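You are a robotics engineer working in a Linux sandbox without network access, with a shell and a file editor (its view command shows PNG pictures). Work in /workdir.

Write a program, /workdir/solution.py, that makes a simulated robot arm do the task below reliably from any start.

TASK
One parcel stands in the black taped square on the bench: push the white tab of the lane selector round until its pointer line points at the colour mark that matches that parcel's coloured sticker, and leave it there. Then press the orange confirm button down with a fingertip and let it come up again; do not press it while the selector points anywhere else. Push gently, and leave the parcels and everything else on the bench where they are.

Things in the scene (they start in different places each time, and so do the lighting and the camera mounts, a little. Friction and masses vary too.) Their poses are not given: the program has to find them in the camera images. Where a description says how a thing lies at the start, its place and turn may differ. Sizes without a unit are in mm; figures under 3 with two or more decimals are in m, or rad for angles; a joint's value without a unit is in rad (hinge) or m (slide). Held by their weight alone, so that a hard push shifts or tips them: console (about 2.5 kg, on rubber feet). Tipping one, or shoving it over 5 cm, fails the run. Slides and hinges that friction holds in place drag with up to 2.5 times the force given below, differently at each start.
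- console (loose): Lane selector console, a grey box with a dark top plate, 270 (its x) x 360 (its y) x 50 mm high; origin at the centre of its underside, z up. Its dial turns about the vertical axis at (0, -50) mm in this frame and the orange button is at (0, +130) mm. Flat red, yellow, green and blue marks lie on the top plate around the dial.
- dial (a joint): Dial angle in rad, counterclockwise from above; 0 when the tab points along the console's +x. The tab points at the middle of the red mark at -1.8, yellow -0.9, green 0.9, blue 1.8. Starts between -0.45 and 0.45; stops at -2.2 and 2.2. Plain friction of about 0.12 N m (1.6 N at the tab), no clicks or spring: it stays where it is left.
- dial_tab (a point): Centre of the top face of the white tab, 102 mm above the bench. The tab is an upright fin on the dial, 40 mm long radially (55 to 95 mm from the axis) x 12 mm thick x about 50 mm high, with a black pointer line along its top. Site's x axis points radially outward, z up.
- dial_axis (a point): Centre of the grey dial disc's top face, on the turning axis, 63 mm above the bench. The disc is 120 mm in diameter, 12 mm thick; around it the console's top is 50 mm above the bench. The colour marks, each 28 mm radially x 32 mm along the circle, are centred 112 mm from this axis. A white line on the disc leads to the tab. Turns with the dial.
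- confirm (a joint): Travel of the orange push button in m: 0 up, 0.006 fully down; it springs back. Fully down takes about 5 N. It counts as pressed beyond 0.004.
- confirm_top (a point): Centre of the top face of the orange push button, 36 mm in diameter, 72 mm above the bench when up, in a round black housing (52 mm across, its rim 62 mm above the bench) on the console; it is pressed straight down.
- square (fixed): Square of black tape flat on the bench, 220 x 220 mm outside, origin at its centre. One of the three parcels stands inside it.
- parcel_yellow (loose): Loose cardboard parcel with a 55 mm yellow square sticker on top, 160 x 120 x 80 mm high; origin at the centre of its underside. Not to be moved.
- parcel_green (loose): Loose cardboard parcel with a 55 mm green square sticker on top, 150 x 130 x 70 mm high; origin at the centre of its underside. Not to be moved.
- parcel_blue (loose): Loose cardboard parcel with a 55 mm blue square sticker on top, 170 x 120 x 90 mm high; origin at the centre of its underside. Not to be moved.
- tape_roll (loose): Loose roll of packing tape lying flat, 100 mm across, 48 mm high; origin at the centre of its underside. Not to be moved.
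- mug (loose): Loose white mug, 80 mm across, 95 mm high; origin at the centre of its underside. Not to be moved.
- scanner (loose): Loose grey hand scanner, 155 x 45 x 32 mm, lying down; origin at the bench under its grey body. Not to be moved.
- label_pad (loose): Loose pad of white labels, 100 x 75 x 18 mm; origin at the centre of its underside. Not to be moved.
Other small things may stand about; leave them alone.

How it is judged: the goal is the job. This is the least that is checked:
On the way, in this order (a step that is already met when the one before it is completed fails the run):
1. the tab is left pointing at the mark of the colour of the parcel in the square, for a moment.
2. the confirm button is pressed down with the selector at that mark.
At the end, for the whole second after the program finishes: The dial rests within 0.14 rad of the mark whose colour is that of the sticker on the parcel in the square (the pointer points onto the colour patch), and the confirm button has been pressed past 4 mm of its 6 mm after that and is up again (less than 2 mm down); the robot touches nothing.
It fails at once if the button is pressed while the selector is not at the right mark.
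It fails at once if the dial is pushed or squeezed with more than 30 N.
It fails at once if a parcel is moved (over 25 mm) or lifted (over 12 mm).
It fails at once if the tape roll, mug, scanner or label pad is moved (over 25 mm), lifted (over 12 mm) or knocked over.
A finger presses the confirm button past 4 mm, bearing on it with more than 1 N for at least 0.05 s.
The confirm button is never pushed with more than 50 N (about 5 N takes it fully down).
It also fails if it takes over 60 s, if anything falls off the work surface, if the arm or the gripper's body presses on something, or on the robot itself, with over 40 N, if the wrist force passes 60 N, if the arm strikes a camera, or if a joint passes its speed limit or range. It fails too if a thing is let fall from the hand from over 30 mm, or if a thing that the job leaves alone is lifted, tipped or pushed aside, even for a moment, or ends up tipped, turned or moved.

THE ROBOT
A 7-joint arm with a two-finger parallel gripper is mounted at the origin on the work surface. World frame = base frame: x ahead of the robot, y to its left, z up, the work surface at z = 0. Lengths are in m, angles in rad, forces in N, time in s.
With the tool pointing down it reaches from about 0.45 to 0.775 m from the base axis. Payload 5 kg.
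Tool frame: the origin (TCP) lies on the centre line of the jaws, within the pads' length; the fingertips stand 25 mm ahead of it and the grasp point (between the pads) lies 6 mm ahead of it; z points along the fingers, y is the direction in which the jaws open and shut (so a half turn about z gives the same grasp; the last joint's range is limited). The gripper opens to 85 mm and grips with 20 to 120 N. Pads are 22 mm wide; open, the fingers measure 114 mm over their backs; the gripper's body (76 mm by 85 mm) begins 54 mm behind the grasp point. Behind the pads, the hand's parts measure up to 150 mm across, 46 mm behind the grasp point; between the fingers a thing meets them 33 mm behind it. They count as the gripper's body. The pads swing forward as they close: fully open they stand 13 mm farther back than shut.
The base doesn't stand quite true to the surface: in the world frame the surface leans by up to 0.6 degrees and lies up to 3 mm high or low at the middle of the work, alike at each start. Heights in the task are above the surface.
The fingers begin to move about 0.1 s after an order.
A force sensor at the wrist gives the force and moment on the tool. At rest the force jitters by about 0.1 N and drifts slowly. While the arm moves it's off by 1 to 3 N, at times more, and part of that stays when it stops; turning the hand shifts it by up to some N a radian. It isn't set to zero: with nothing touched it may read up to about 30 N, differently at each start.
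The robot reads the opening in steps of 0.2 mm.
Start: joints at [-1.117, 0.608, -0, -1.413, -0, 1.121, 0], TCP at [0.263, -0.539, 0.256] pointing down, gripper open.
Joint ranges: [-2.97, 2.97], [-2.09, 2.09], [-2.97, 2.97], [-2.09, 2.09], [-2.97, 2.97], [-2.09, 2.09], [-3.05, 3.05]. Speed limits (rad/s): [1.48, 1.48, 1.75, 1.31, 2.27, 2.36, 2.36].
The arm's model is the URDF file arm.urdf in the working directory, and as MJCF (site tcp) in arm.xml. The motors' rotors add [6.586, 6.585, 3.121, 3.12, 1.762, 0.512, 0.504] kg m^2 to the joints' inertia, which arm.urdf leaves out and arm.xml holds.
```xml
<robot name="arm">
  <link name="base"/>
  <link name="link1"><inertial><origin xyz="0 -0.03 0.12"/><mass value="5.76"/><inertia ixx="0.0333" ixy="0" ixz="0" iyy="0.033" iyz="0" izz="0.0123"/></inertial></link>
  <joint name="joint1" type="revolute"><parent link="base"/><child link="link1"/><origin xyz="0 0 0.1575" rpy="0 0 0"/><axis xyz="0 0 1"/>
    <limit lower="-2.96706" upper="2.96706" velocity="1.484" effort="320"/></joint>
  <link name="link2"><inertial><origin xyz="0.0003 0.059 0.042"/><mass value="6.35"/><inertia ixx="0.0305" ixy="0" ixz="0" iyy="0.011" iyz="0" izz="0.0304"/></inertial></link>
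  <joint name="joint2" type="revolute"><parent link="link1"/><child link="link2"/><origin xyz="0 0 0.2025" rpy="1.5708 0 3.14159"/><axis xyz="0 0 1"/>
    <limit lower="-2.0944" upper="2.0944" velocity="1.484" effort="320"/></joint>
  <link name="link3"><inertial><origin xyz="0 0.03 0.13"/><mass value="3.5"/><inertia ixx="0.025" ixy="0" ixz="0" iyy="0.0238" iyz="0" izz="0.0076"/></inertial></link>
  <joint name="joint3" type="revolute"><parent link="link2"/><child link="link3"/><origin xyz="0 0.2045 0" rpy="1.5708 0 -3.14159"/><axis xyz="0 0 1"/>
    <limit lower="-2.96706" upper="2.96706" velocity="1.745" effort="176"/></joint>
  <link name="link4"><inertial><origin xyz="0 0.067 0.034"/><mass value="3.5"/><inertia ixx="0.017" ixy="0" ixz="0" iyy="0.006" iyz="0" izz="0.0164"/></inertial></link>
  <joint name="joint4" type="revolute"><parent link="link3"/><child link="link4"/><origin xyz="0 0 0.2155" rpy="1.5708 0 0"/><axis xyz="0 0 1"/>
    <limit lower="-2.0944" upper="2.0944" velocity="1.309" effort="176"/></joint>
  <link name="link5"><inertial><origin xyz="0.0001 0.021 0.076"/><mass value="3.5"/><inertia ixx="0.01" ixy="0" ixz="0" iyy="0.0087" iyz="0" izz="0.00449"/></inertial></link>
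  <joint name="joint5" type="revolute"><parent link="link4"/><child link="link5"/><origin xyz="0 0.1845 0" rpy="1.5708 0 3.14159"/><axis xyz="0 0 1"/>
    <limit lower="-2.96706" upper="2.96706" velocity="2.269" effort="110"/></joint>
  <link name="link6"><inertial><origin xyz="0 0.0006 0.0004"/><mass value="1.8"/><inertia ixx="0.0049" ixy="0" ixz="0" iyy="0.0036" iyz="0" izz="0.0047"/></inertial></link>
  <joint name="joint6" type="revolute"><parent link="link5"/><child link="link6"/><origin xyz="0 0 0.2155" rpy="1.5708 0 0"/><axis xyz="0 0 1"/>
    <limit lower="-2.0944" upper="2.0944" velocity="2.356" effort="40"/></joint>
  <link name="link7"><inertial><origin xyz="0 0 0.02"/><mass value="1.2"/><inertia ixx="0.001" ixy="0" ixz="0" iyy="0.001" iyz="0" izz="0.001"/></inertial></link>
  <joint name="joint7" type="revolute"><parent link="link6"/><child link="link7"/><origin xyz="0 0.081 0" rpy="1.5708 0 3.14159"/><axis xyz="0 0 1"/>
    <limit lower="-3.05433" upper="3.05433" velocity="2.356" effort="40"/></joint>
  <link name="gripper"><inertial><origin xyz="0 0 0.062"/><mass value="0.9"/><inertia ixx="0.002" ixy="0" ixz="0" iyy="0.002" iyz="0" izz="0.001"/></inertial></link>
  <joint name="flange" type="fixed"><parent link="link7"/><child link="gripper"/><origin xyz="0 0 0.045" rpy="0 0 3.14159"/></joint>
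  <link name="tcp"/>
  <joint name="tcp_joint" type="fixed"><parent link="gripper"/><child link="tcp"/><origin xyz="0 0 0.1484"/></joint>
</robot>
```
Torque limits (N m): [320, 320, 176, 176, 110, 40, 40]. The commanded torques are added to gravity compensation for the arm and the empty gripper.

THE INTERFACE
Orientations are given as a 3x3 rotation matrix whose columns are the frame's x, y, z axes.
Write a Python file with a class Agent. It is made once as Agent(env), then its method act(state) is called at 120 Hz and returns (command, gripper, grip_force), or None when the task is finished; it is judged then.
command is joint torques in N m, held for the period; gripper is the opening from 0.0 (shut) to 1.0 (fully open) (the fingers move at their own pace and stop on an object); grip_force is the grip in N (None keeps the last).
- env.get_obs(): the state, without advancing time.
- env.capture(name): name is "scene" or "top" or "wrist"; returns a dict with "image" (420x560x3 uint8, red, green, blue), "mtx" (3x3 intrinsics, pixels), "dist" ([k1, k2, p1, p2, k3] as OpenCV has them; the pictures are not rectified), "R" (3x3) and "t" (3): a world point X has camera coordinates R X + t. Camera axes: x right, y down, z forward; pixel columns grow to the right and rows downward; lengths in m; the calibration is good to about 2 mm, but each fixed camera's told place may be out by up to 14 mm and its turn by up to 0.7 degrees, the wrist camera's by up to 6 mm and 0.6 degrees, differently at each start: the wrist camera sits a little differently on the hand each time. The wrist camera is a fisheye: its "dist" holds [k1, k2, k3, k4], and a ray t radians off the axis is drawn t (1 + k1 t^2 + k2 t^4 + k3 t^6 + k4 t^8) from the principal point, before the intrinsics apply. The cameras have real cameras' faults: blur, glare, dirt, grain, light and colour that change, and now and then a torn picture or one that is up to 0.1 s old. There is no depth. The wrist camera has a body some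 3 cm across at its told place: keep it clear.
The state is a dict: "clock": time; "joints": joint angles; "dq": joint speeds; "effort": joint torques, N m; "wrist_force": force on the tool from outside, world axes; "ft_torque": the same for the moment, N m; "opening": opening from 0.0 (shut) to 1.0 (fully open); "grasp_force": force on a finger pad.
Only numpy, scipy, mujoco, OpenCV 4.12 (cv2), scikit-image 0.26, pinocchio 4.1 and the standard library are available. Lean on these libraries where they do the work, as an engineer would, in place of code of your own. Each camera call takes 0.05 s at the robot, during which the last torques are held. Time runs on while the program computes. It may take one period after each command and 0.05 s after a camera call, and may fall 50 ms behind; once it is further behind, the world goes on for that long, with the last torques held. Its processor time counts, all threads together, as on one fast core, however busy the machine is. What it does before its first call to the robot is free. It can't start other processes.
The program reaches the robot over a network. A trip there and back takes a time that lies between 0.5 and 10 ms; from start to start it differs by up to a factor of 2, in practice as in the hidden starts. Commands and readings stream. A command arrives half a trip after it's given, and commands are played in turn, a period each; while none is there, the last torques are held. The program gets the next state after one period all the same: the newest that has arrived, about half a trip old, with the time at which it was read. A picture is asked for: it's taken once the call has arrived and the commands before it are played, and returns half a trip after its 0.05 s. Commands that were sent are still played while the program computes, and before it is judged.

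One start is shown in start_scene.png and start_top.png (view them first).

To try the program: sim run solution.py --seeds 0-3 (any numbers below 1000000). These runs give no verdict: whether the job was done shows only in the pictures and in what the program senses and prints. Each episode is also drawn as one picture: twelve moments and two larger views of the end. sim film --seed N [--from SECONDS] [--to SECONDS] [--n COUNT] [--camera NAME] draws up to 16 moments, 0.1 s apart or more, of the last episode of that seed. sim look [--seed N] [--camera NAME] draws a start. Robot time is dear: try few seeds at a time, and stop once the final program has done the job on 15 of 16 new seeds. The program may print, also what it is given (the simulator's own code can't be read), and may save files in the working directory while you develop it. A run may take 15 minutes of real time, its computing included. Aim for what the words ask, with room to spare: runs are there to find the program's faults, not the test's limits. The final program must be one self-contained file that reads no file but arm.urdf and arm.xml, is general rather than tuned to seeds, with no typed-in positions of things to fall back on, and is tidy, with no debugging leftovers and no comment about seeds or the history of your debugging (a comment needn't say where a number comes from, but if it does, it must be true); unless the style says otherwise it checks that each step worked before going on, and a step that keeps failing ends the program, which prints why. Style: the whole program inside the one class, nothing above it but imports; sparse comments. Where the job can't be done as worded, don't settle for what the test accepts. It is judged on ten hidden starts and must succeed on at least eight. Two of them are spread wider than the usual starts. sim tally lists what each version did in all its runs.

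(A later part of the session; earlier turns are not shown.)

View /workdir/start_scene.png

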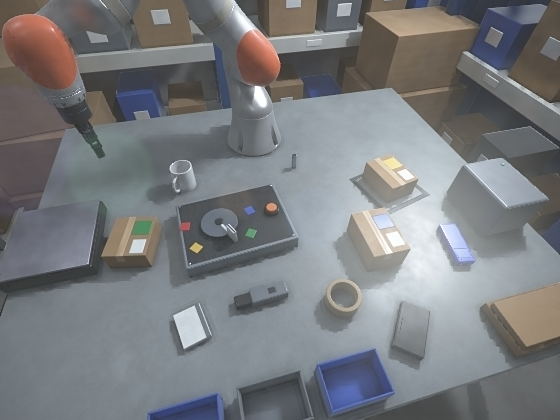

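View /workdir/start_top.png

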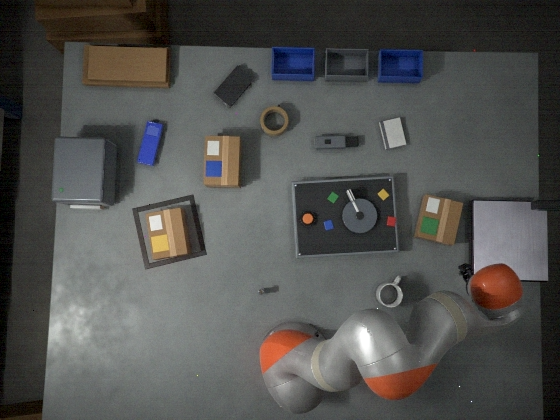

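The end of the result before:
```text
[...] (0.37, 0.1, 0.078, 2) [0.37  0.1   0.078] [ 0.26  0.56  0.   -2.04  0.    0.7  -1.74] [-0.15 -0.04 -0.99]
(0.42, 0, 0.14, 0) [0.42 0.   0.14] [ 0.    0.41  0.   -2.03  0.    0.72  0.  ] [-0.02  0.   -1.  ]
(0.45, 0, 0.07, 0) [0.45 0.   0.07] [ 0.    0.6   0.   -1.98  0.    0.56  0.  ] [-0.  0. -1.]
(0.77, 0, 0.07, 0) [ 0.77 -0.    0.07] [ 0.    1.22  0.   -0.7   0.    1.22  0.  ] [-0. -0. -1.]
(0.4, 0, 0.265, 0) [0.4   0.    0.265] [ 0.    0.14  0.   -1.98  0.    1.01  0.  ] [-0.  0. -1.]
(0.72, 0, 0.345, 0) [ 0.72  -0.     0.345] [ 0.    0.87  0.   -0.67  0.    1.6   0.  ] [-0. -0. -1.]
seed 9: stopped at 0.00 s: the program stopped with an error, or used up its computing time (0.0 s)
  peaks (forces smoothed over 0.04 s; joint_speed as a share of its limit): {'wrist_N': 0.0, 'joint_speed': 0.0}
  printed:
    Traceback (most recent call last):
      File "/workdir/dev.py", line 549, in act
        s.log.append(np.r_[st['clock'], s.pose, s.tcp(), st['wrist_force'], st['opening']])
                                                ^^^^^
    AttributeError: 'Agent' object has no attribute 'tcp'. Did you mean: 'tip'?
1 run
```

```bash
cd /workdir; sed -i 's/s\.tcp()/s.tip()/' dev.py wrap.txt; sim run dev.py --seeds 9
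```

```text
seed 9: ran (44.63 s, 0.13 s of it while the program computed)
  peaks (forces smoothed over 0.04 s; joint_speed as a share of its limit): {'wrist_N': 14.97, 'joint_speed': 0.7}
  printed:
    2.9 sq (0.88, array([0.516, 0.416]), 'blue')
    5.6 sq (0.72, array([0.488, 0.424]), 'blue')
    10.7 sq (0.86, array([0.5  , 0.412]), 'blue')
    Sticker votes: {'blue': 3}.
    13.5 fit 4 0.16 [ 0.4958 -0.181   0.2659  0.0005] [ 0.3  0.4  0.1  0.   0.6 -1.9]
    15.9 fit 4 0.18 [ 0.493  -0.1807  0.2665  0.0005] [ 1.3  1.8  0.3  2.1 -0.1 -2. ]
    18.4 fit 4 0.19 [ 0.493  -0.1807  0.2669  0.0005] [ 1.7  1.2  0.1  2.3  0.  -2. ]
    dial 0.42
    dial 0.425
    dial 0.422
    28.2 fit 3 0.18 [ 0.4932 -0.1807  0.2659  0.0005] [ 1.7  1.2  0.1  2.3  0.  -2. ]
    dial 1.922
    Pointer at 1.922 rad, mark at 1.800 rad.
    35.7 fit 3 0.2 [ 0.4931 -0.1807  0.2658  0.0005] [ 1.7  1.2  0.1  2.3  0.  -2. ]
    dial 1.765
    Pointer at 1.765 rad, mark at 1.800 rad.
    Button gave 6.8 mm, then held 13.9 N.
    Done: selector set to blue and confirmed.
seed 9 drawn, picture: /workdir/pics/film_13_9.png
1 run
```

```bash
cd /workdir; sed -n 1,300p solution.py; sim run solution.py --seeds 1000-1003
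```

```text
from collections import Counter

import cv2
import mujoco
import numpy as np
from scipy.optimize import least_squares
from scipy.spatial.transform import Rotation


class Agent:
    """Sets the lane selector to the colour of the parcel in the square, then confirms."""

    class Failure(Exception):
        pass

    DT = 1 / 120
    BANDWIDTH = 16.0
    SPEED_LIMITS = np.array([1.48, 1.48, 1.75, 1.31, 2.27, 2.36, 2.36])
    SHOULDER_Z, UPPER_ARM, FOREARM, HAND, NEAREST_WRIST = 0.36, 0.42, 0.40, 0.2994, 0.43
    FINGERTIP, STROKE = 0.025, 0.085

    MARK_ANGLE = {"red": -1.8, "yellow": -0.9, "green": 0.9, "blue": 1.8}
    MARK_RADIUS, MARK_AREA, PLATE_Z, DISC_Z = 0.112, 0.028 * 0.032, 0.051, 0.063
    TAB_RADIUS, TAB_HALF, TAB_Z = 0.075, 0.006, 0.102
    BUTTON_XY, BUTTON_Z, BUTTON_TRAVEL = (0.0, 0.18), 0.072, 0.006
    PARCEL_SIZE, PARCEL_Z, STICKER = (0.16, 0.122), 0.08, 0.055
    SQUARE, TAPE = 0.22, 0.015
    STICKERS = ("yellow", "green", "blue")
    LAB_HUE = {"red": 28, "orange": 60, "yellow": 100, "green": 148, "blue": 265}

    SEARCH_AREA = (0.5, 0.0), 0.8
    OVERVIEW_Z, LOOK_Z, HOVER_Z, PUSH_Z = 0.345, 0.265, 0.14, 0.078
    PUSH_GAP, DIAL_TOLERANCE, PRESS_FORCE, FIT_PIXELS = 0.032, 0.04, 11.0, 2.0

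    def __init__(self, env):
        cv2.setNumThreads(1)
        self.env = env
        self.model = mujoco.MjModel.from_xml_path("arm.xml")
        self.data = mujoco.MjData(self.model)
        self.state = self.pose = self.reference = None
        self.integral = np.zeros(7)
        self.opening = 1.0
        self.console = None  # x, y of the dial's axis, yaw, height offset
        self.mount = np.zeros(6)  # turn and shift of the wrist camera from its told pose
        self.steps = self.job()

    def act(self, state):
        self.state = state
        q, dq = np.array(state["joints"]), np.array(state["dq"])
        if self.pose is None:
            self.pose = np.r_[self.tip(), q[0] - q[6]]
            self.hold()
        try:
            next(self.steps)
        except StopIteration:
            return None
        except self.Failure as reason:
            print("Stopped:", reason)
            return None
        self.tip()
        mujoco.mj_comPos(self.model, self.data)
        mujoco.mj_makeM(self.model, self.data)
        inertia = np.zeros((7, 7))
        mujoco.mj_fullM(self.model, self.data, inertia)
        q_ref, dq_ref, ddq_ref = self.reference
        w, error = self.BANDWIDTH, q_ref - q
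        self.integral = np.clip(self.integral + inertia @ error * 0.2 * w**3 * self.DT, -15, 15)
        torque = inertia @ (ddq_ref + w**2 * error + 1.7 * w * (dq_ref - dq)) + self.integral
        return torque, self.opening, 20.0

    # ---- The job ----

    def job(self):
        yield from self.wait(0.1)
        squares = yield from self.survey()
        colour = yield from self.decide_colour(squares)
        angle = yield from self.locate_console()
        yield from self.set_dial(angle, self.MARK_ANGLE[colour])
        yield from self.press_button()
        print(f"Done: selector set to {colour} and confirmed.")

    def survey(self):
        """Rough pose of the console, and the readings of the square (best first), from the fixed cameras."""
        for _ in range(3):
            consoles, squares = [], []
            for camera in ("top", "scene"):
                view = yield from self.photograph(camera, 5)
                consoles.append((yield from self.find_console(view, *self.SEARCH_AREA)))
                squares.append((yield from self.read_square(view, *self.SEARCH_AREA)))
            score, self.console = max(consoles, key=lambda found: found[0])
            squares = sorted(filter(None, squares), key=lambda s: -s["score"])
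            if score > 2.7 and squares:
                return squares
        raise self.Failure("cannot find the " + ("console" if squares else "taped square"))

    def decide_colour(self, squares):
        """Adds close views of the square until one colour clearly leads the vote."""
        for square in squares:
            votes = Counter(s["colour"] for s in squares if np.linalg.norm(s["centre"] - square["centre"]) < 0.08)
            aim = (square["centre"] + square["parcel"]) / 2
            bearing = np.arctan2(aim[1], aim[0])
            seen = False
            # Looking from either side moves any glare off the sticker.
            for side in (0, 1, -1):
                place = aim + self.turn(bearing) @ (0, 0.12 * side)
                view = yield from self.look_at(place, bearing, self.OVERVIEW_Z)
                close = yield from self.read_square(view, square["centre"], 0.25)
                if close:
                    seen = True
                    votes[close["colour"]] += 1
                colour, second = sorted(self.STICKERS, key=lambda c: -votes[c])[:2]
                lead = votes[colour] - votes[second]
                if lead >= 2 or (lead == 1 and seen and side < 0):
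                    print(f"Sticker votes: {dict(votes)}.")
                    return colour
                if not seen and side > 0:
                    break
        raise self.Failure(f"cannot tell the sticker's colour, votes {dict(votes)}")

    def locate_console(self):
        """Views with the hand turned different ways fix both the console and the camera's mount."""
        sightings = []
        bearing = np.arctan2(self.console[1], self.console[0])
        for turn, needed in ((1.4, 3), (0.0, 3), (-1.4, 3), (-0.7, 3), (0.7, 2)):
            view = yield from self.look_at(self.console[:2], bearing + turn, self.LOOK_Z)
            marks = yield from self.find_marks(view)
            if len(marks) >= 3 and self.fit_console(sightings + [(view, marks)], calibrate=True) < self.FIT_PIXELS:
                sightings.append((view, marks))
            if len(sightings) >= needed:
                angles = [a for a in (self.read_dial(v) for v, _ in sightings) if a is not None]
                if len(angles) >= 2 and np.sort(np.abs(angles - np.median(angles)))[1] < 0.03:
                    return float(np.median(angles))
        raise self.Failure("cannot measure the console and its dial with the wrist camera")

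    def inspect_dial(self):
        bearing = np.arctan2(self.console[1], self.console[0])
        yaw = bearing + np.clip(self.pose[3] - bearing, -1.5, 1.5)
        for turn in (0.0, 0.7, -0.7):
            view = yield from self.look_at(self.console[:2], yaw + turn, self.LOOK_Z)
            marks = yield from self.find_marks(view)
            if len(marks) >= 2 and self.fit_console([(view, marks)], calibrate=False) < self.FIT_PIXELS:
                angle = self.read_dial(view)
                if angle is not None:
                    return angle
        raise self.Failure("cannot see the pointer after pushing the tab")

    def set_dial(self, angle, target):
        for _ in range(3):
            yield from self.push_tab(angle, target)
            angle = yield from self.inspect_dial()
            print(f"Pointer at {angle:.3f} rad, mark at {target:.3f} rad.")
            if abs(angle - target) < self.DIAL_TOLERANCE:
                return
        raise self.Failure("the dial will not settle at its mark; the button was not pressed")

    def push_tab(self, start, target):
        """Lowers the parted fingers either side of the tab and pushes it round with one pad."""
        x, y, yaw, height = self.console
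        middle = yaw + (start + target) / 2 - np.arctan2(y, x)
        flip = -np.pi * np.round(middle / np.pi)
        slack = np.sign(target - start) * (self.PUSH_GAP / 2 - self.TAB_HALF)
        low = height + self.PUSH_Z

        def beside(angle, shift, z):
            return np.r_[(x, y) + self.turn(yaw + angle) @ (self.TAB_RADIUS, shift), z, yaw + angle + flip]

        self.opening = self.PUSH_GAP / self.STROKE
        yield from self.travel(beside(start, 0, self.HOVER_Z))
        yield from self.await_fingers()
        free = yield from self.move(beside(start, 0, low), 1.4, limit=9)
        if free:
            free = yield from self.move(beside(start, slack, low), 0.7, limit=12)
        if free:
            free = yield from self.follow(lambda u: beside(start + u * (target - start), slack, low),
                                          0.8 + 1.7 * abs(target - start), limit=12)
            yield from self.wait(0.2)
            yield from self.move(beside(self.pose[3] - flip - yaw, 0, low), 0.5)
        if not free:
            print("Met more resistance than expected at the tab; backing off.")
        yield from self.move(np.r_[self.pose[:2], self.HOVER_Z, self.pose[3]], 0.8)

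    def press_button(self):
        xy = self.console[:2] + self.turn(self.console[2]) @ self.BUTTON_XY
        top = self.console[3] + self.BUTTON_Z
        yaw = self.pose[3]
        self.opening = 0.0
        yield from self.travel(np.r_[xy, self.HOVER_Z, yaw])
        yield from self.await_fingers()
        for _ in range(2):
            if not (yield from self.move(np.r_[xy, top + 0.012, yaw], 1.2, limit=9)):
                break
            yield from self.wait(0.3)
            unloaded = yield from self.mean_lift(0.2)
            lift, trace = 0.0, []
            while lift < self.PRESS_FORCE and self.pose[2] > top - self.BUTTON_TRAVEL - 0.012:
                self.pose[2] -= 0.008 * self.DT
                self.hold()
                yield
                lift += 0.4 * (self.state["wrist_force"][2] - unloaded - lift)
                trace.append((self.tip()[2], lift))
            held = (yield from self.mean_lift(0.3)) - unloaded
            heights, lifts = np.array(trace).T
            travel = heights[lifts < 1.0].min(initial=top + 0.012) - self.tip()[2]
            yield from self.move(np.r_[xy, top + 0.012, yaw], 0.9)
            released = (yield from self.mean_lift(0.2)) - unloaded
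            print(f"Button gave {travel * 1000:.1f} mm, then held {held:.1f} N.")
            if held > 7.0 and travel > 0.004 and abs(released) < 3.0:
                yield from self.move(np.r_[xy, self.HOVER_Z, yaw], 0.8)
                yield from self.wait(0.3)
                return
        yield from self.move(np.r_[xy, self.HOVER_Z, yaw], 1.0)
        raise self.Failure("could not feel the button go down to its stop")

    # ---- Motion: a pose is (x, y, z, yaw) of the fingertips, with the tool pointing down ----

    def tip(self):
        self.data.qpos[:] = self.state["joints"]
        mujoco.mj_kinematics(self.model, self.data)
        site = self.data.site("tcp")
        return site.xpos + self.FINGERTIP * site.xmat[2::3]

    def joints_for(self, pose):
        x, y, z, yaw = pose
        a, b = self.UPPER_ARM, self.FOREARM
        out, up = np.hypot(x, y), z + self.HAND - self.SHOULDER_Z
        # Close to the base the hand leans in, to keep the elbow within its range.
        lacking = np.sqrt(max(self.NEAREST_WRIST**2 - up**2, 0)) - out
        lean = 0.005 * np.logaddexp(0, lacking / 0.005) / self.HAND
        out, up = out + self.HAND * np.sin(lean), up - self.HAND * (1 - np.cos(lean))
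        elbow = np.arccos(np.clip((out**2 + up**2 - a**2 - b**2) / (2 * a * b), -1, 1))
        shoulder = np.arctan2(out, up) - np.arctan2(b * np.sin(elbow), a + b * np.cos(elbow))
        base = np.arctan2(y, x)
        return np.array([base, shoulder, 0, -elbow, 0, np.pi - shoulder - elbow + lean, base - yaw])

    def hold(self):
        self.reference = self.joints_for(self.pose), np.zeros(7), np.zeros(7)

    def wait(self, seconds):
        for _ in range(round(seconds / self.DT)):
            yield

    def mean_lift(self, seconds):
        readings = []
        for _ in self.wait(seconds):
            yield
            readings.append(self.state["wrist_force"][2])
        return np.mean(readings)

    def await_fingers(self):
        for _ in self.wait(2.0):
            if abs(self.state["opening"] - self.opening) < 0.025:
                return
            yield
        raise self.Failure("the fingers did not reach their opening")

    def follow(self, path, seconds, limit=np.inf):
        """Runs along path(0..1); stops and returns False if the wrist force jumps by more than limit."""
        samples = np.array([self.joints_for(path(u)) for u in np.linspace(0, 1, 21)])
        if (np.abs(samples) > self.model.jnt_range[:, 1] - 0.02).any() or (samples[:, 3] > -0.2).any():
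            raise self.Failure("a pose the job needs is out of the arm's reach")
        # A minimum-jerk move peaks at 1.875 times its mean speed.
        peak = 1.875 * 20 * np.abs(np.diff(samples, axis=0)).max(axis=0)
        seconds = max(seconds, (peak / (0.7 * self.SPEED_LIMITS)).max())
        count = int(np.ceil(seconds / self.DT))

        def at(step):
            u = min(max(step / count, 0.0), 1.0)
            return path(u**3 * (10 - 15 * u + 6 * u**2))

        force, baseline = np.array(self.state["wrist_force"]), np.array(self.state["wrist_force"])
        before = now = self.joints_for(at(0))
        for step in range(count + 1):
            after = self.joints_for(at(step + 1))
            self.pose = at(step)
            self.reference = now, (after - before) / (2 * self.DT), (after - 2 * now + before) / self.DT**2
            before, now = now, after
            yield
            force += 0.4 * (self.state["wrist_force"] - force)
            baseline += 0.5 * self.DT * (force - baseline)
            if np.linalg.norm(force - baseline) > limit:
                self.pose[:3] = self.tip()
                self.hold()
                return False
        self.hold()
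        return True

    def move(self, goal, seconds, limit=np.inf):
        start = self.pose.copy()
        return (yield from self.follow(lambda u: start + u * (goal - start), seconds, limit))

    def travel(self, goal):
        """Moves above everything on the bench, swinging round the base."""
        start, end = (np.r_[np.hypot(*p[:2]), np.arctan2(p[1], p[0]), p[2:]] for p in (self.pose, goal))

        def path(u):
            radius, bearing, z, yaw = start + u * (end - start)
            return np.array([radius * np.cos(bearing), radius * np.sin(bearing), z, yaw])

        if not (yield from self.follow(path, 1.0, limit=25)):
            raise self.Failure("the hand met an obstacle")
seed 1000: ran (37.96 s, 0.36 s of it while the program computed)
  peaks (forces smoothed over 0.04 s; joint_speed as a share of its limit): {'wrist_N': 13.9, 'joint_speed': 0.7}
  printed:
    Sticker votes: {'blue': 3}.
    Pointer at 1.810 rad, mark at 1.800 rad.
    Button gave 6.2 mm, then held 13.0 N.
    Done: selector set to blue and confirmed.
seed 1001: ran (37.68 s, 0.4 s of it while the program computed)
  peaks (forces smoothed over 0.04 s; joint_speed as a share of its limit): {'wrist_N': 14.69, 'joint_speed': 0.7}
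  printed:
    Sticker votes: {'green': 3}.
    Pointer at 0.907 rad, mark at 0.900 rad.
    Button gave 6.1 mm, then held 14.5 N.
    Done: selector set to green and confirmed.
seed 1002: ran (38.98 s, 0.39 s of it while the program computed)
  peaks (forces smoothed over 0.04 s; joint_speed as a share of its limit): {'wrist_N': 14.81, 'joint_speed': 0.7}
  printed:
    Sticker votes: {'blue': 3}.
    Pointer at 1.800 rad, mark at 1.800 rad.
    Button gave 6.1 mm, then held 14.2 N.
    Done: selector set to blue and confirmed.
seed 1003: ran (36.56 s, 0.28 s of it while the program computed)
  peaks (forces smoothed over 0.04 s; joint_speed as a share of its limit): {'wrist_N': 14.4, 'joint_speed': 0.7}
  printed:
    Sticker votes: {'yellow': 3}.
    Pointer at -0.893 rad, mark at -0.900 rad.
    Button gave 6.2 mm, then held 13.8 N.
    Done: selector set to yellow and confirmed.
seed 1000 drawn, picture: /workdir/pics/film_17_1000.png
seed 1001 drawn, picture: /workdir/pics/film_17_1001.png
seed 1002 drawn, picture: /workdir/pics/film_17_1002.png
seed 1003 drawn, picture: /workdir/pics/film_17_1003.png
4 run
```

```bash
cd /workdir; sim run solution.py --seeds 1004-1009 | grep -v drawn;  sim run solution.py --seeds 1010-1015 | grep -v drawn; python -c "
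import cv2,numpy as np,glob
I=[]
for s in range(1000,1016):
    im=cv2.imread(glob.glob(f'pics/film_*_{s}.png')[0]); t=im[790:1020,690:1090].copy(); t=cv2.resize(t,None,fx=1.2,fy=1.2); cv2.putText(t,str(s),(5,25),0,.8,(0,255,255),2); I.append(t)
cv2.imwrite('m.png',np.vstack([np.hstack(I[k:k+4]) for k in range(0,16,4)]))"
```

View /workdir/m.png

```text
seed 1004: ran (38.22 s, 0.55 s of it while the program computed)
  peaks (forces smoothed over 0.04 s; joint_speed as a share of its limit): {'wrist_N': 14.56, 'joint_speed': 0.7}
  printed:
    Sticker votes: {'green': 3}.
    Pointer at 0.912 rad, mark at 0.900 rad.
    Button gave 6.1 mm, then held 14.0 N.
    Done: selector set to green and confirmed.
seed 1005: ran (37.42 s, 0.45 s of it while the program computed)
  peaks (forces smoothed over 0.04 s; joint_speed as a share of its limit): {'wrist_N': 14.11, 'joint_speed': 0.7}
  printed:
    Sticker votes: {'green': 3}.
    Pointer at 0.895 rad, mark at 0.900 rad.
    Button gave 6.2 mm, then held 13.4 N.
    Done: selector set to green and confirmed.
seed 1006: ran (36.9 s, 0.57 s of it while the program computed)
  peaks (forces smoothed over 0.04 s; joint_speed as a share of its limit): {'wrist_N': 13.25, 'joint_speed': 0.7}
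  printed:
    Sticker votes: {'green': 3}.
    Pointer at 0.897 rad, mark at 0.900 rad.
    Button gave 6.2 mm, then held 12.6 N.
    Done: selector set to green and confirmed.
seed 1007: ran (37.83 s, 0.3 s of it while the program computed)
  peaks (forces smoothed over 0.04 s; joint_speed as a share of its limit): {'wrist_N': 14.28, 'joint_speed': 0.7}
  printed:
    Sticker votes: {'yellow': 2}.
    Pointer at -0.905 rad, mark at -0.900 rad.
    Button gave 6.2 mm, then held 13.5 N.
    Done: selector set to yellow and confirmed.
seed 1008: ran (36.15 s, 0.07 s of it while the program computed)
  peaks (forces smoothed over 0.04 s; joint_speed as a share of its limit): {'wrist_N': 15.94, 'joint_speed': 0.7}
  printed:
    Sticker votes: {'yellow': 3}.
    Pointer at -0.895 rad, mark at -0.900 rad.
    Button gave 6.0 mm, then held 15.3 N.
    Done: selector set to yellow and confirmed.
seed 1009: ran (37.57 s, 0.07 s of it while the program computed)
  peaks (forces smoothed over 0.04 s; joint_speed as a share of its limit): {'wrist_N': 13.65, 'joint_speed': 0.7}
  printed:
    Sticker votes: {'yellow': 3}.
    Pointer at -0.898 rad, mark at -0.900 rad.
    Button gave 6.2 mm, then held 12.6 N.
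    Done: selector set to yellow and confirmed.
6 run
seed 1010: ran (39.2 s, 0.2 s of it while the program computed)
  peaks (forces smoothed over 0.04 s; joint_speed as a share of its limit): {'wrist_N': 16.25, 'joint_speed': 0.7}
  printed:
    Sticker votes: {'blue': 2, None: 1}.
    Pointer at 1.815 rad, mark at 1.800 rad.
    Button gave 5.7 mm, then held 15.3 N.
    Done: selector set to blue and confirmed.
seed 1011: ran (36.02 s, 0.29 s of it while the program computed)
  peaks (forces smoothed over 0.04 s; joint_speed as a share of its limit): {'wrist_N': 13.31, 'joint_speed': 0.7}
  printed:
    Sticker votes: {'green': 3}.
    Pointer at 0.907 rad, mark at 0.900 rad.
    Button gave 6.2 mm, then held 12.2 N.
    Done: selector set to green and confirmed.
seed 1012: ran (36.26 s, 0.33 s of it while the program computed)
  peaks (forces smoothed over 0.04 s; joint_speed as a share of its limit): {'wrist_N': 14.33, 'joint_speed': 0.7}
  printed:
    Sticker votes: {'yellow': 2, None: 1}.
    Pointer at -0.895 rad, mark at -0.900 rad.
    Button gave 6.1 mm, then held 13.5 N.
    Done: selector set to yellow and confirmed.
seed 1013: ran (36.95 s, 0.12 s of it while the program computed)
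  peaks (forces smoothed over 0.04 s; joint_speed as a share of its limit): {'wrist_N': 14.07, 'joint_speed': 0.7}
  printed:
    Sticker votes: {'green': 3}.
    Pointer at 0.900 rad, mark at 0.900 rad.
    Button gave 6.2 mm, then held 13.0 N.
    Done: selector set to green and confirmed.
seed 1014: ran (37.08 s, 0.07 s of it while the program computed)
  peaks (forces smoothed over 0.04 s; joint_speed as a share of its limit): {'wrist_N': 15.81, 'joint_speed': 0.7}
  printed:
    Sticker votes: {'blue': 3}.
    Pointer at 1.810 rad, mark at 1.800 rad.
    Button gave 6.3 mm, then held 15.1 N.
    Done: selector set to blue and confirmed.
seed 1015: ran (36.23 s, 0.14 s of it while the program computed)
  peaks (forces smoothed over 0.04 s; joint_speed as a share of its limit): {'wrist_N': 14.54, 'joint_speed': 0.7}
  printed:
    Sticker votes: {'green': 2}.
    Pointer at 0.887 rad, mark at 0.900 rad.
    Button gave 6.0 mm, then held 12.9 N.
    Done: selector set to green and confirmed.
6 run
```

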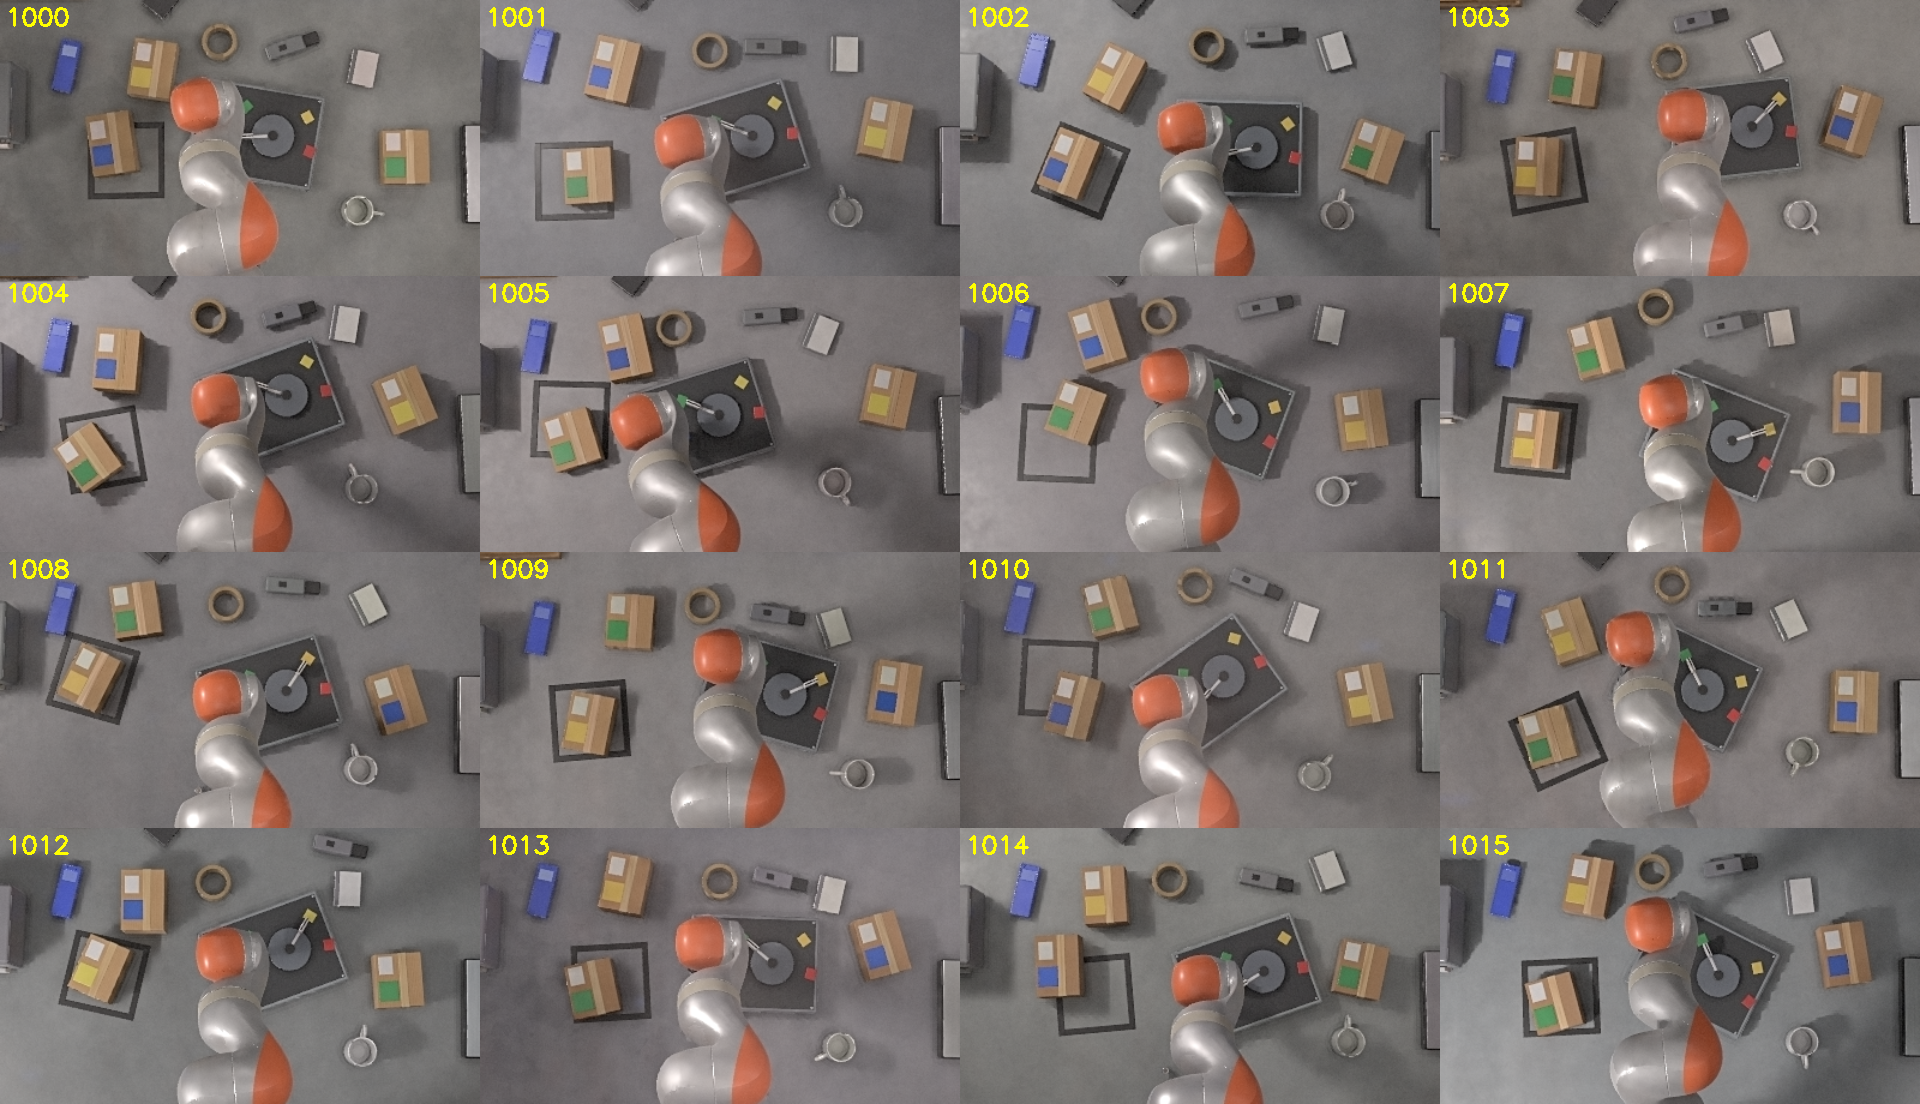

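```bash
cd /workdir; sim tally; sed -n 300,600p solution.py; sim film --seed 1005 --from 20 --to 37 --n 12 --camera scene; cp $(ls -t pics/* | head -1) m.png
```

View /workdir/m.png

```text
version 1, collect.py: 1 runs, on seeds 2; peak wrist force 0 N, highest fall 0 mm, largest shift of a thing to be left alone 0 mm
version 2, collect.py: 1 runs, on seeds 2; peak wrist force 2 N, highest fall 0 mm, largest shift of a thing to be left alone 0 mm
version 3, dev.py: 1 runs, on seeds 2; peak wrist force 13 N, highest fall 0 mm, largest shift of a thing to be left alone 0 mm
version 4, dev.py: 5 runs, on seeds 11,18,24,28-29; peak wrist force 14 N, highest fall 0 mm, largest shift of a thing to be left alone 0 mm
version 5, dev.py: 3 runs, on seeds 6,23-24; peak wrist force 14 N, highest fall 0 mm, largest shift of a thing to be left alone 0 mm
version 6, dev.py: 1 runs, on seeds 9; peak wrist force 0 N, highest fall 0 mm, largest shift of a thing to be left alone 0 mm
version 7, dev.py: 1 runs, on seeds 9; peak wrist force 15 N, highest fall 0 mm, largest shift of a thing to be left alone 0 mm
version 8, solution.py as it stands: 16 runs, on seeds 1000-1015; peak wrist force 16 N, highest fall 0 mm, largest shift of a thing to be left alone 0 mm
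            raise self.Failure("the hand met an obstacle")

    def look_at(self, xy, yaw, z):
        """The wrist camera's free view is centred about 30 mm along the tool's x and 25 mm against its y."""
        place = xy - self.turn(yaw) @ (0.03, 0.025)
        radius = np.hypot(*place)
        self.opening = 1.0
        yield from self.travel(np.r_[place * np.clip(radius, 0.40, 0.72) / radius, z, yaw])
        yield from self.wait(0.3)
        return (yield from self.photograph("wrist", 3))

    # ---- Vision ----

    @staticmethod
    def turn(angle):
        return np.array([[np.cos(angle), -np.sin(angle)], [np.sin(angle), np.cos(angle)]])

    def photograph(self, camera, count):
        """The median of several frames, white-balanced on the grey bench, in Lab colours."""
        frames = []
        for _ in range(count):
            view = self.env.capture(camera)
            frames.append(view["image"])
            yield from self.wait(0.05)
        image = np.sort(frames, axis=0)[count // 2].astype(np.float32) + 1
        sample = image[::4, ::4].reshape(-1, 3)
        image /= np.median(sample / sample.mean(axis=1, keepdims=True), axis=0)
        lab = cv2.cvtColor(np.clip(image / 256, 0, 1), cv2.COLOR_RGB2Lab)
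        yield from self.wait(0.05)
        return dict(view, lab=lab, wrist=camera == "wrist")

    def project(self, view, points, mount=None):
        rays = points @ np.asarray(view["R"]).T + view["t"]
        k = np.asarray(view["dist"])
        if view["wrist"]:
            mount = self.mount if mount is None else mount
            rays = rays @ Rotation.from_rotvec(mount[:3]).as_matrix().T + mount[3:]
            off_axis = np.hypot(rays[..., 0], rays[..., 1]) + 1e-9
            t = np.arctan2(off_axis, rays[..., 2])
            scale = t * np.polyval(np.r_[k[3::-1], 1], t * t) / off_axis
            x, y = rays[..., 0] * scale, rays[..., 1] * scale
        else:
            depth = np.maximum(rays[..., 2], 0.01)
            u, v = rays[..., 0] / depth, rays[..., 1] / depth
            r2 = u * u + v * v
            scale = np.polyval([k[4], k[1], k[0], 1], r2)
            x = u * scale + 2 * k[2] * u * v + k[3] * (r2 + 2 * u * u)
            y = v * scale + 2 * k[3] * u * v + k[2] * (r2 + 2 * v * v)
        m = np.asarray(view["mtx"])
        return np.stack([m[0, 0] * x + m[0, 2], m[1, 1] * y + m[1, 2]], axis=-1)

    def sample(self, view, points):
        pixels = self.project(view, points).astype(np.float32)
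        return cv2.remap(view["lab"], pixels, None, cv2.INTER_LINEAR, borderValue=(0, 0, 0))

    def plan_view(self, view, centre, half, z, cell):
        """The picture laid on the plane at height z (columns along x, rows along y), and each cell's place."""
        steps = np.arange(-round(half / cell), round(half / cell) + 1) * cell
        x, y = np.meshgrid(centre[0] + steps, centre[1] + steps)
        points = np.dstack([x, y, np.full_like(x, z)])
        return self.sample(view, points), points

    def tint(self, lab, colour):
        hue = np.radians(self.LAB_HUE[colour])
        along = lab[..., 1] * np.cos(hue) + lab[..., 2] * np.sin(hue)
        across = lab[..., 2] * np.cos(hue) - lab[..., 1] * np.sin(hue)
        return np.maximum(along - 0.5 * np.abs(across), 0).astype(np.float32)

    @staticmethod
    def shifted(image, dx, dy):
        """Each cell takes the value found (dx, dy) cells from it."""
        return cv2.warpAffine(image, np.float32([[1, 0, -round(dx)], [0, 1, -round(dy)]]),
                              image.shape[::-1], flags=cv2.INTER_NEAREST)

    def best_fit(self, image, angles, score_of):
        """Best (score, row, column, angle) of a pattern that score_of detects when it lies along the axes."""
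        size = image.shape[::-1]
        middle = ((size[0] - 1) / 2, (size[1] - 1) / 2)
        best = (-np.inf, 0, 0, 0.0)
        for angle in angles:
            warp = cv2.getRotationMatrix2D(middle, np.degrees(angle), 1)
            _, score, _, place = cv2.minMaxLoc(score_of(cv2.warpAffine(image, warp, size)))
            if score > best[0]:
                column, row = np.clip(cv2.invertAffineTransform(warp) @ (*place, 1), 0, size[0] - 1)
                best = (score, round(row), round(column), angle)
            yield from self.wait(0.02)
        return best

    def mark_offset(self, colour):
        return self.turn(self.MARK_ANGLE[colour])[:, 0] * self.MARK_RADIUS

    def find_console(self, view, centre, half, yaws=None):
        """Matches the pattern of the four marks and the button."""
        cell = 0.005
        lab, points = self.plan_view(view, centre, half, self.PLATE_Z, cell)
        offsets = {colour: self.mark_offset(colour) for colour in self.MARK_ANGLE}
        offsets["orange"] = np.array(self.BUTTON_XY)
        spots = {}
        for colour in offsets:
            tint = self.tint(lab, colour)
            spot = cv2.morphologyEx(cv2.blur(tint, (3, 3)), cv2.MORPH_TOPHAT, np.ones((11, 11), np.uint8))
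            spots[colour] = cv2.GaussianBlur(np.minimum(spot / 15, 1), (0, 0), 1.2)
            yield
        best, pose = -1.0, None
        for yaw in np.arange(-np.pi, np.pi, 0.06) if yaws is None else yaws:
            total = sum(self.shifted(spots[c], *self.turn(yaw) @ offsets[c] / cell) for c in offsets)
            _, score, _, (column, row) = cv2.minMaxLoc(total)
            if score > best:
                best, pose = score, np.r_[points[row, column, :2], yaw, 0.0]
            yield
        return best, pose

    def find_marks(self, view):
        """Pixel centres of the marks that are fully visible."""
        yaws = self.console[2] + np.linspace(-0.15, 0.15, 7)
        _, rough = yield from self.find_console(view, self.console[:2], 0.26, yaws)
        marks, cell = {}, 0.001
        for colour in self.MARK_ANGLE:
            centre = rough[:2] + self.turn(rough[2]) @ self.mark_offset(colour)
            lab, points = self.plan_view(view, centre, 0.035, self.PLATE_Z + self.console[3], cell)
            lab = cv2.GaussianBlur(lab - np.median(lab, axis=(0, 1)), (0, 0), 1)
            own = np.median(lab[27:44, 27:44], axis=(0, 1))
            _, labels = cv2.connectedComponents((lab[..., 1:] @ own[1:] > own[1:] @ own[1:] / 2).astype(np.uint8))
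            patch = labels == labels[35, 35]
            hue = np.radians(self.LAB_HUE[colour])
            if own[1:] @ (np.cos(hue), np.sin(hue)) > 2.5 and 0.78 < patch.sum() * cell**2 / self.MARK_AREA < 1.5:
                marks[colour] = self.project(view, points[patch].mean(axis=0))
            yield
        return marks

    def fit_console(self, sightings, calibrate):
        """Fits the console's pose (and the camera's mount error); keeps a good fit and returns its pixel error."""
        prior = np.r_[self.console[:3], 0.0, np.zeros(6)] if calibrate else np.r_[self.console, self.mount]
        spread = np.r_[1, 1, 10, 0.002, [0.006] * 3, [0.004] * 3]
        free = 10 if calibrate else 3

        def residuals(values):
            p = np.r_[values, prior[free:]]
            errors = []
            for view, marks in sightings:
                xy = p[:2] + np.array([self.mark_offset(c) for c in marks]) @ self.turn(p[2]).T
                points = np.c_[xy, np.full(len(xy), self.PLATE_Z + p[3])]
                errors.append((self.project(view, points, p[4:]) - list(marks.values())).ravel())
            return np.concatenate(errors + [0.7 * (p - prior) / spread])

        fit = least_squares(residuals, prior[:free], method="lm", x_scale=0.01, max_nfev=80)
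        error = np.sqrt(2 * np.mean(fit.fun[:-10] ** 2))
        if error < self.FIT_PIXELS:
            values = np.r_[fit.x, prior[free:]]
            self.console, self.mount = values[:4], values[4:]
        return error

    def read_dial(self, view):
        """Dial angle from the tab's black pointer line and the disc's white line; None if neither is clear."""
        x, y, yaw, height = self.console

        def lightness(angles, radii, shift, z):
            c, s = np.cos(yaw + angles)[:, None], np.sin(yaw + angles)[:, None]
            px, py = x + radii * c - shift * s, y + radii * s + shift * c
            return self.sample(view, np.dstack([px, py, np.full_like(px, z + height)]))[..., 0]

        def ridge(angles, radii, width, z, sign):
            line, left, right = (sign * lightness(angles, radii, d, z) for d in (0, width, -width))
            return np.mean(line - np.maximum(left, right), axis=1)

        angles = np.arange(-2.3, 2.3, 0.005)
        white = np.maximum(ridge(angles, np.linspace(0.02, 0.05, 16), 0.008, self.DISC_Z, 1), 0)
        black = np.maximum(ridge(angles, np.linspace(0.062, 0.088, 14), 0.0035, self.TAB_Z, -1), 0)
        both = white + black
        near = np.abs(angles - angles[both.argmax()]) < 0.15
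        if both.max() < max(4, 2 * both[~near].max()):
            return None
        line = (black if black[near].max() > 4 else white) * near
        return float(angles[line > 0.6 * line.max()].mean())

    def read_square(self, view, centre, half):
        """The taped square, with the place and sticker colour of its parcel; None if there is no square."""
        cell = 0.004
        lab, points = self.plan_view(view, centre, half, 0.0, cell)
        light = cv2.GaussianBlur(np.log(lab[..., 0] + 10), (0, 0), 0.7)
        side = (self.SQUARE - self.TAPE) / cell
        flank, length = self.TAPE / cell, 2 * round(side / 2) + 1

        def outline(image):
            total = 0
            for dx, dy in ((1, 0), (0, 1)):
                along = cv2.blur(image, (1 + 4 * dy, 1 + 4 * dx))
                flanks = np.minimum(*(self.shifted(along, s * dx * flank, s * dy * flank) for s in (1, -1)))
                tape = np.clip((flanks - along) / 0.2, 0, 1) * (along > 2.35)
                tape = np.sqrt(np.maximum(cv2.blur(tape, (length if dy else 1, length if dx else 1)), 0))
                total = total + sum(self.shifted(tape, s * dx * side / 2, s * dy * side / 2) for s in (1, -1))
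            return total / 4

        score, row, column, _ = yield from self.best_fit(light, np.arange(-np.pi / 4, np.pi / 4, 0.04), outline)
        if score < (0.52 if view["wrist"] else 0.4):
            return None
        square = points[row, column, :2]
        parcel, colour = yield from self.read_parcel(view, square)
        return {"score": score, "centre": square, "parcel": parcel, "colour": colour}

    def read_parcel(self, view, square):
        """Place and sticker colour (None if unclear) of the parcel nearest to the square's centre."""
        cell = 0.004
        lab, points = self.plan_view(view, square, 0.3, self.PARCEL_Z, cell)
        lab = cv2.blur(lab, (3, 3))
        hue = np.degrees(np.arctan2(lab[..., 2], lab[..., 1])) % 360
        chroma = np.hypot(lab[..., 1], lab[..., 2])
        coloured = np.clip((np.maximum(lab[..., 2], chroma - 8) - 3.5) / 6, 0, 1)
        distance = np.linalg.norm(points[..., :2] - square, axis=-1).astype(np.float32)
        box = tuple(2 * round(s / cell / 2) + 1 for s in self.PARCEL_SIZE)

        def nearest_box(image):
            filled = cv2.blur(image, box)
            peak = (filled >= cv2.dilate(filled, np.ones((9, 9), np.uint8))) & (filled > 0.5) & (distance < 0.18)
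            return (1 + filled - 3 * distance) * peak

        score, row, column, angle = yield from self.best_fit(coloured, np.arange(0, np.pi, 0.1), nearest_box)
        if score <= 0:
            return square, None
        place = points[row, column, :2]
        parcel = (np.abs((points[..., :2] - place) @ self.turn(angle)) < np.array(self.PARCEL_SIZE) / 2).all(axis=-1)
        cardboard = parcel & (chroma > 8) & (hue < 115)
        if not cardboard.any():
            return place, None
        usual_hue, usual_chroma = np.median(hue[cardboard]), np.median(chroma[cardboard])
        masks = {"yellow": (chroma > 1.3 * usual_chroma) & (hue > usual_hue + 4) & (hue < 115),
                 "green": (chroma > 10) & (hue > 125) & (hue < 190),
                 "blue": (chroma > 10) & (hue > 205) & (hue < 315)}
        core = round(0.7 * self.STICKER / cell)
        cover = {c: cv2.blur((m & parcel).astype(np.float32), (core, core)).max() for c, m in masks.items()}
        colour = max(cover, key=cover.get)
        return place, (colour if cover[colour] > 0.6 else None)
picture: /workdir/pics/part_0_1005.png
```

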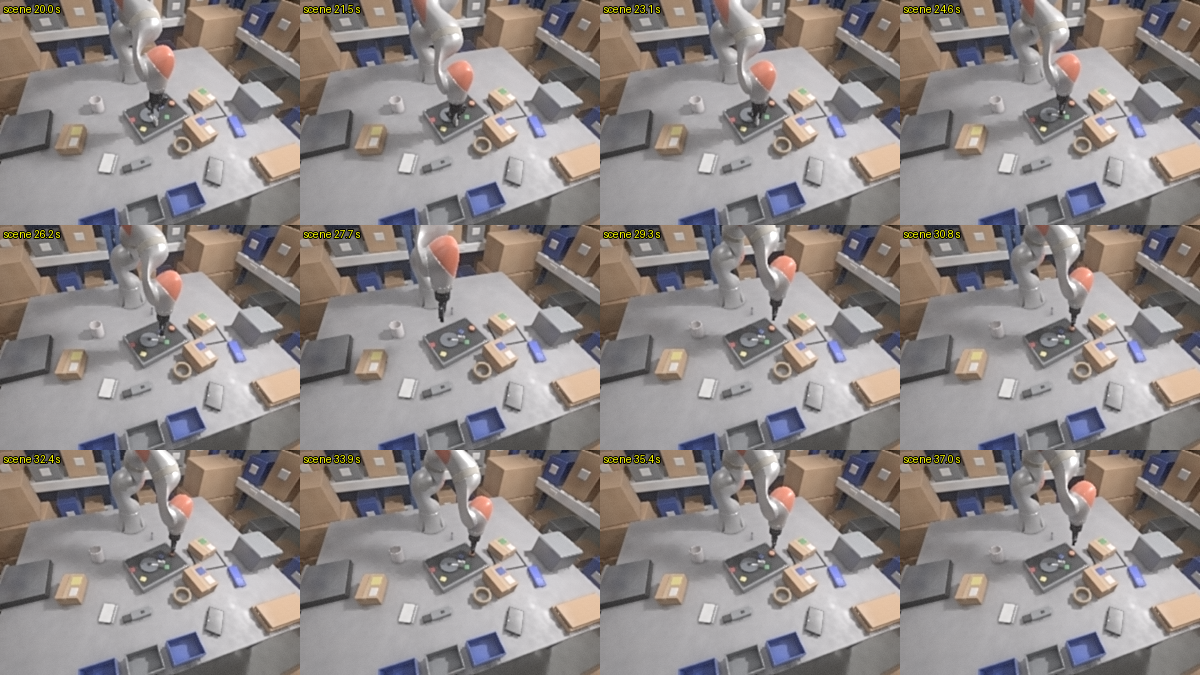

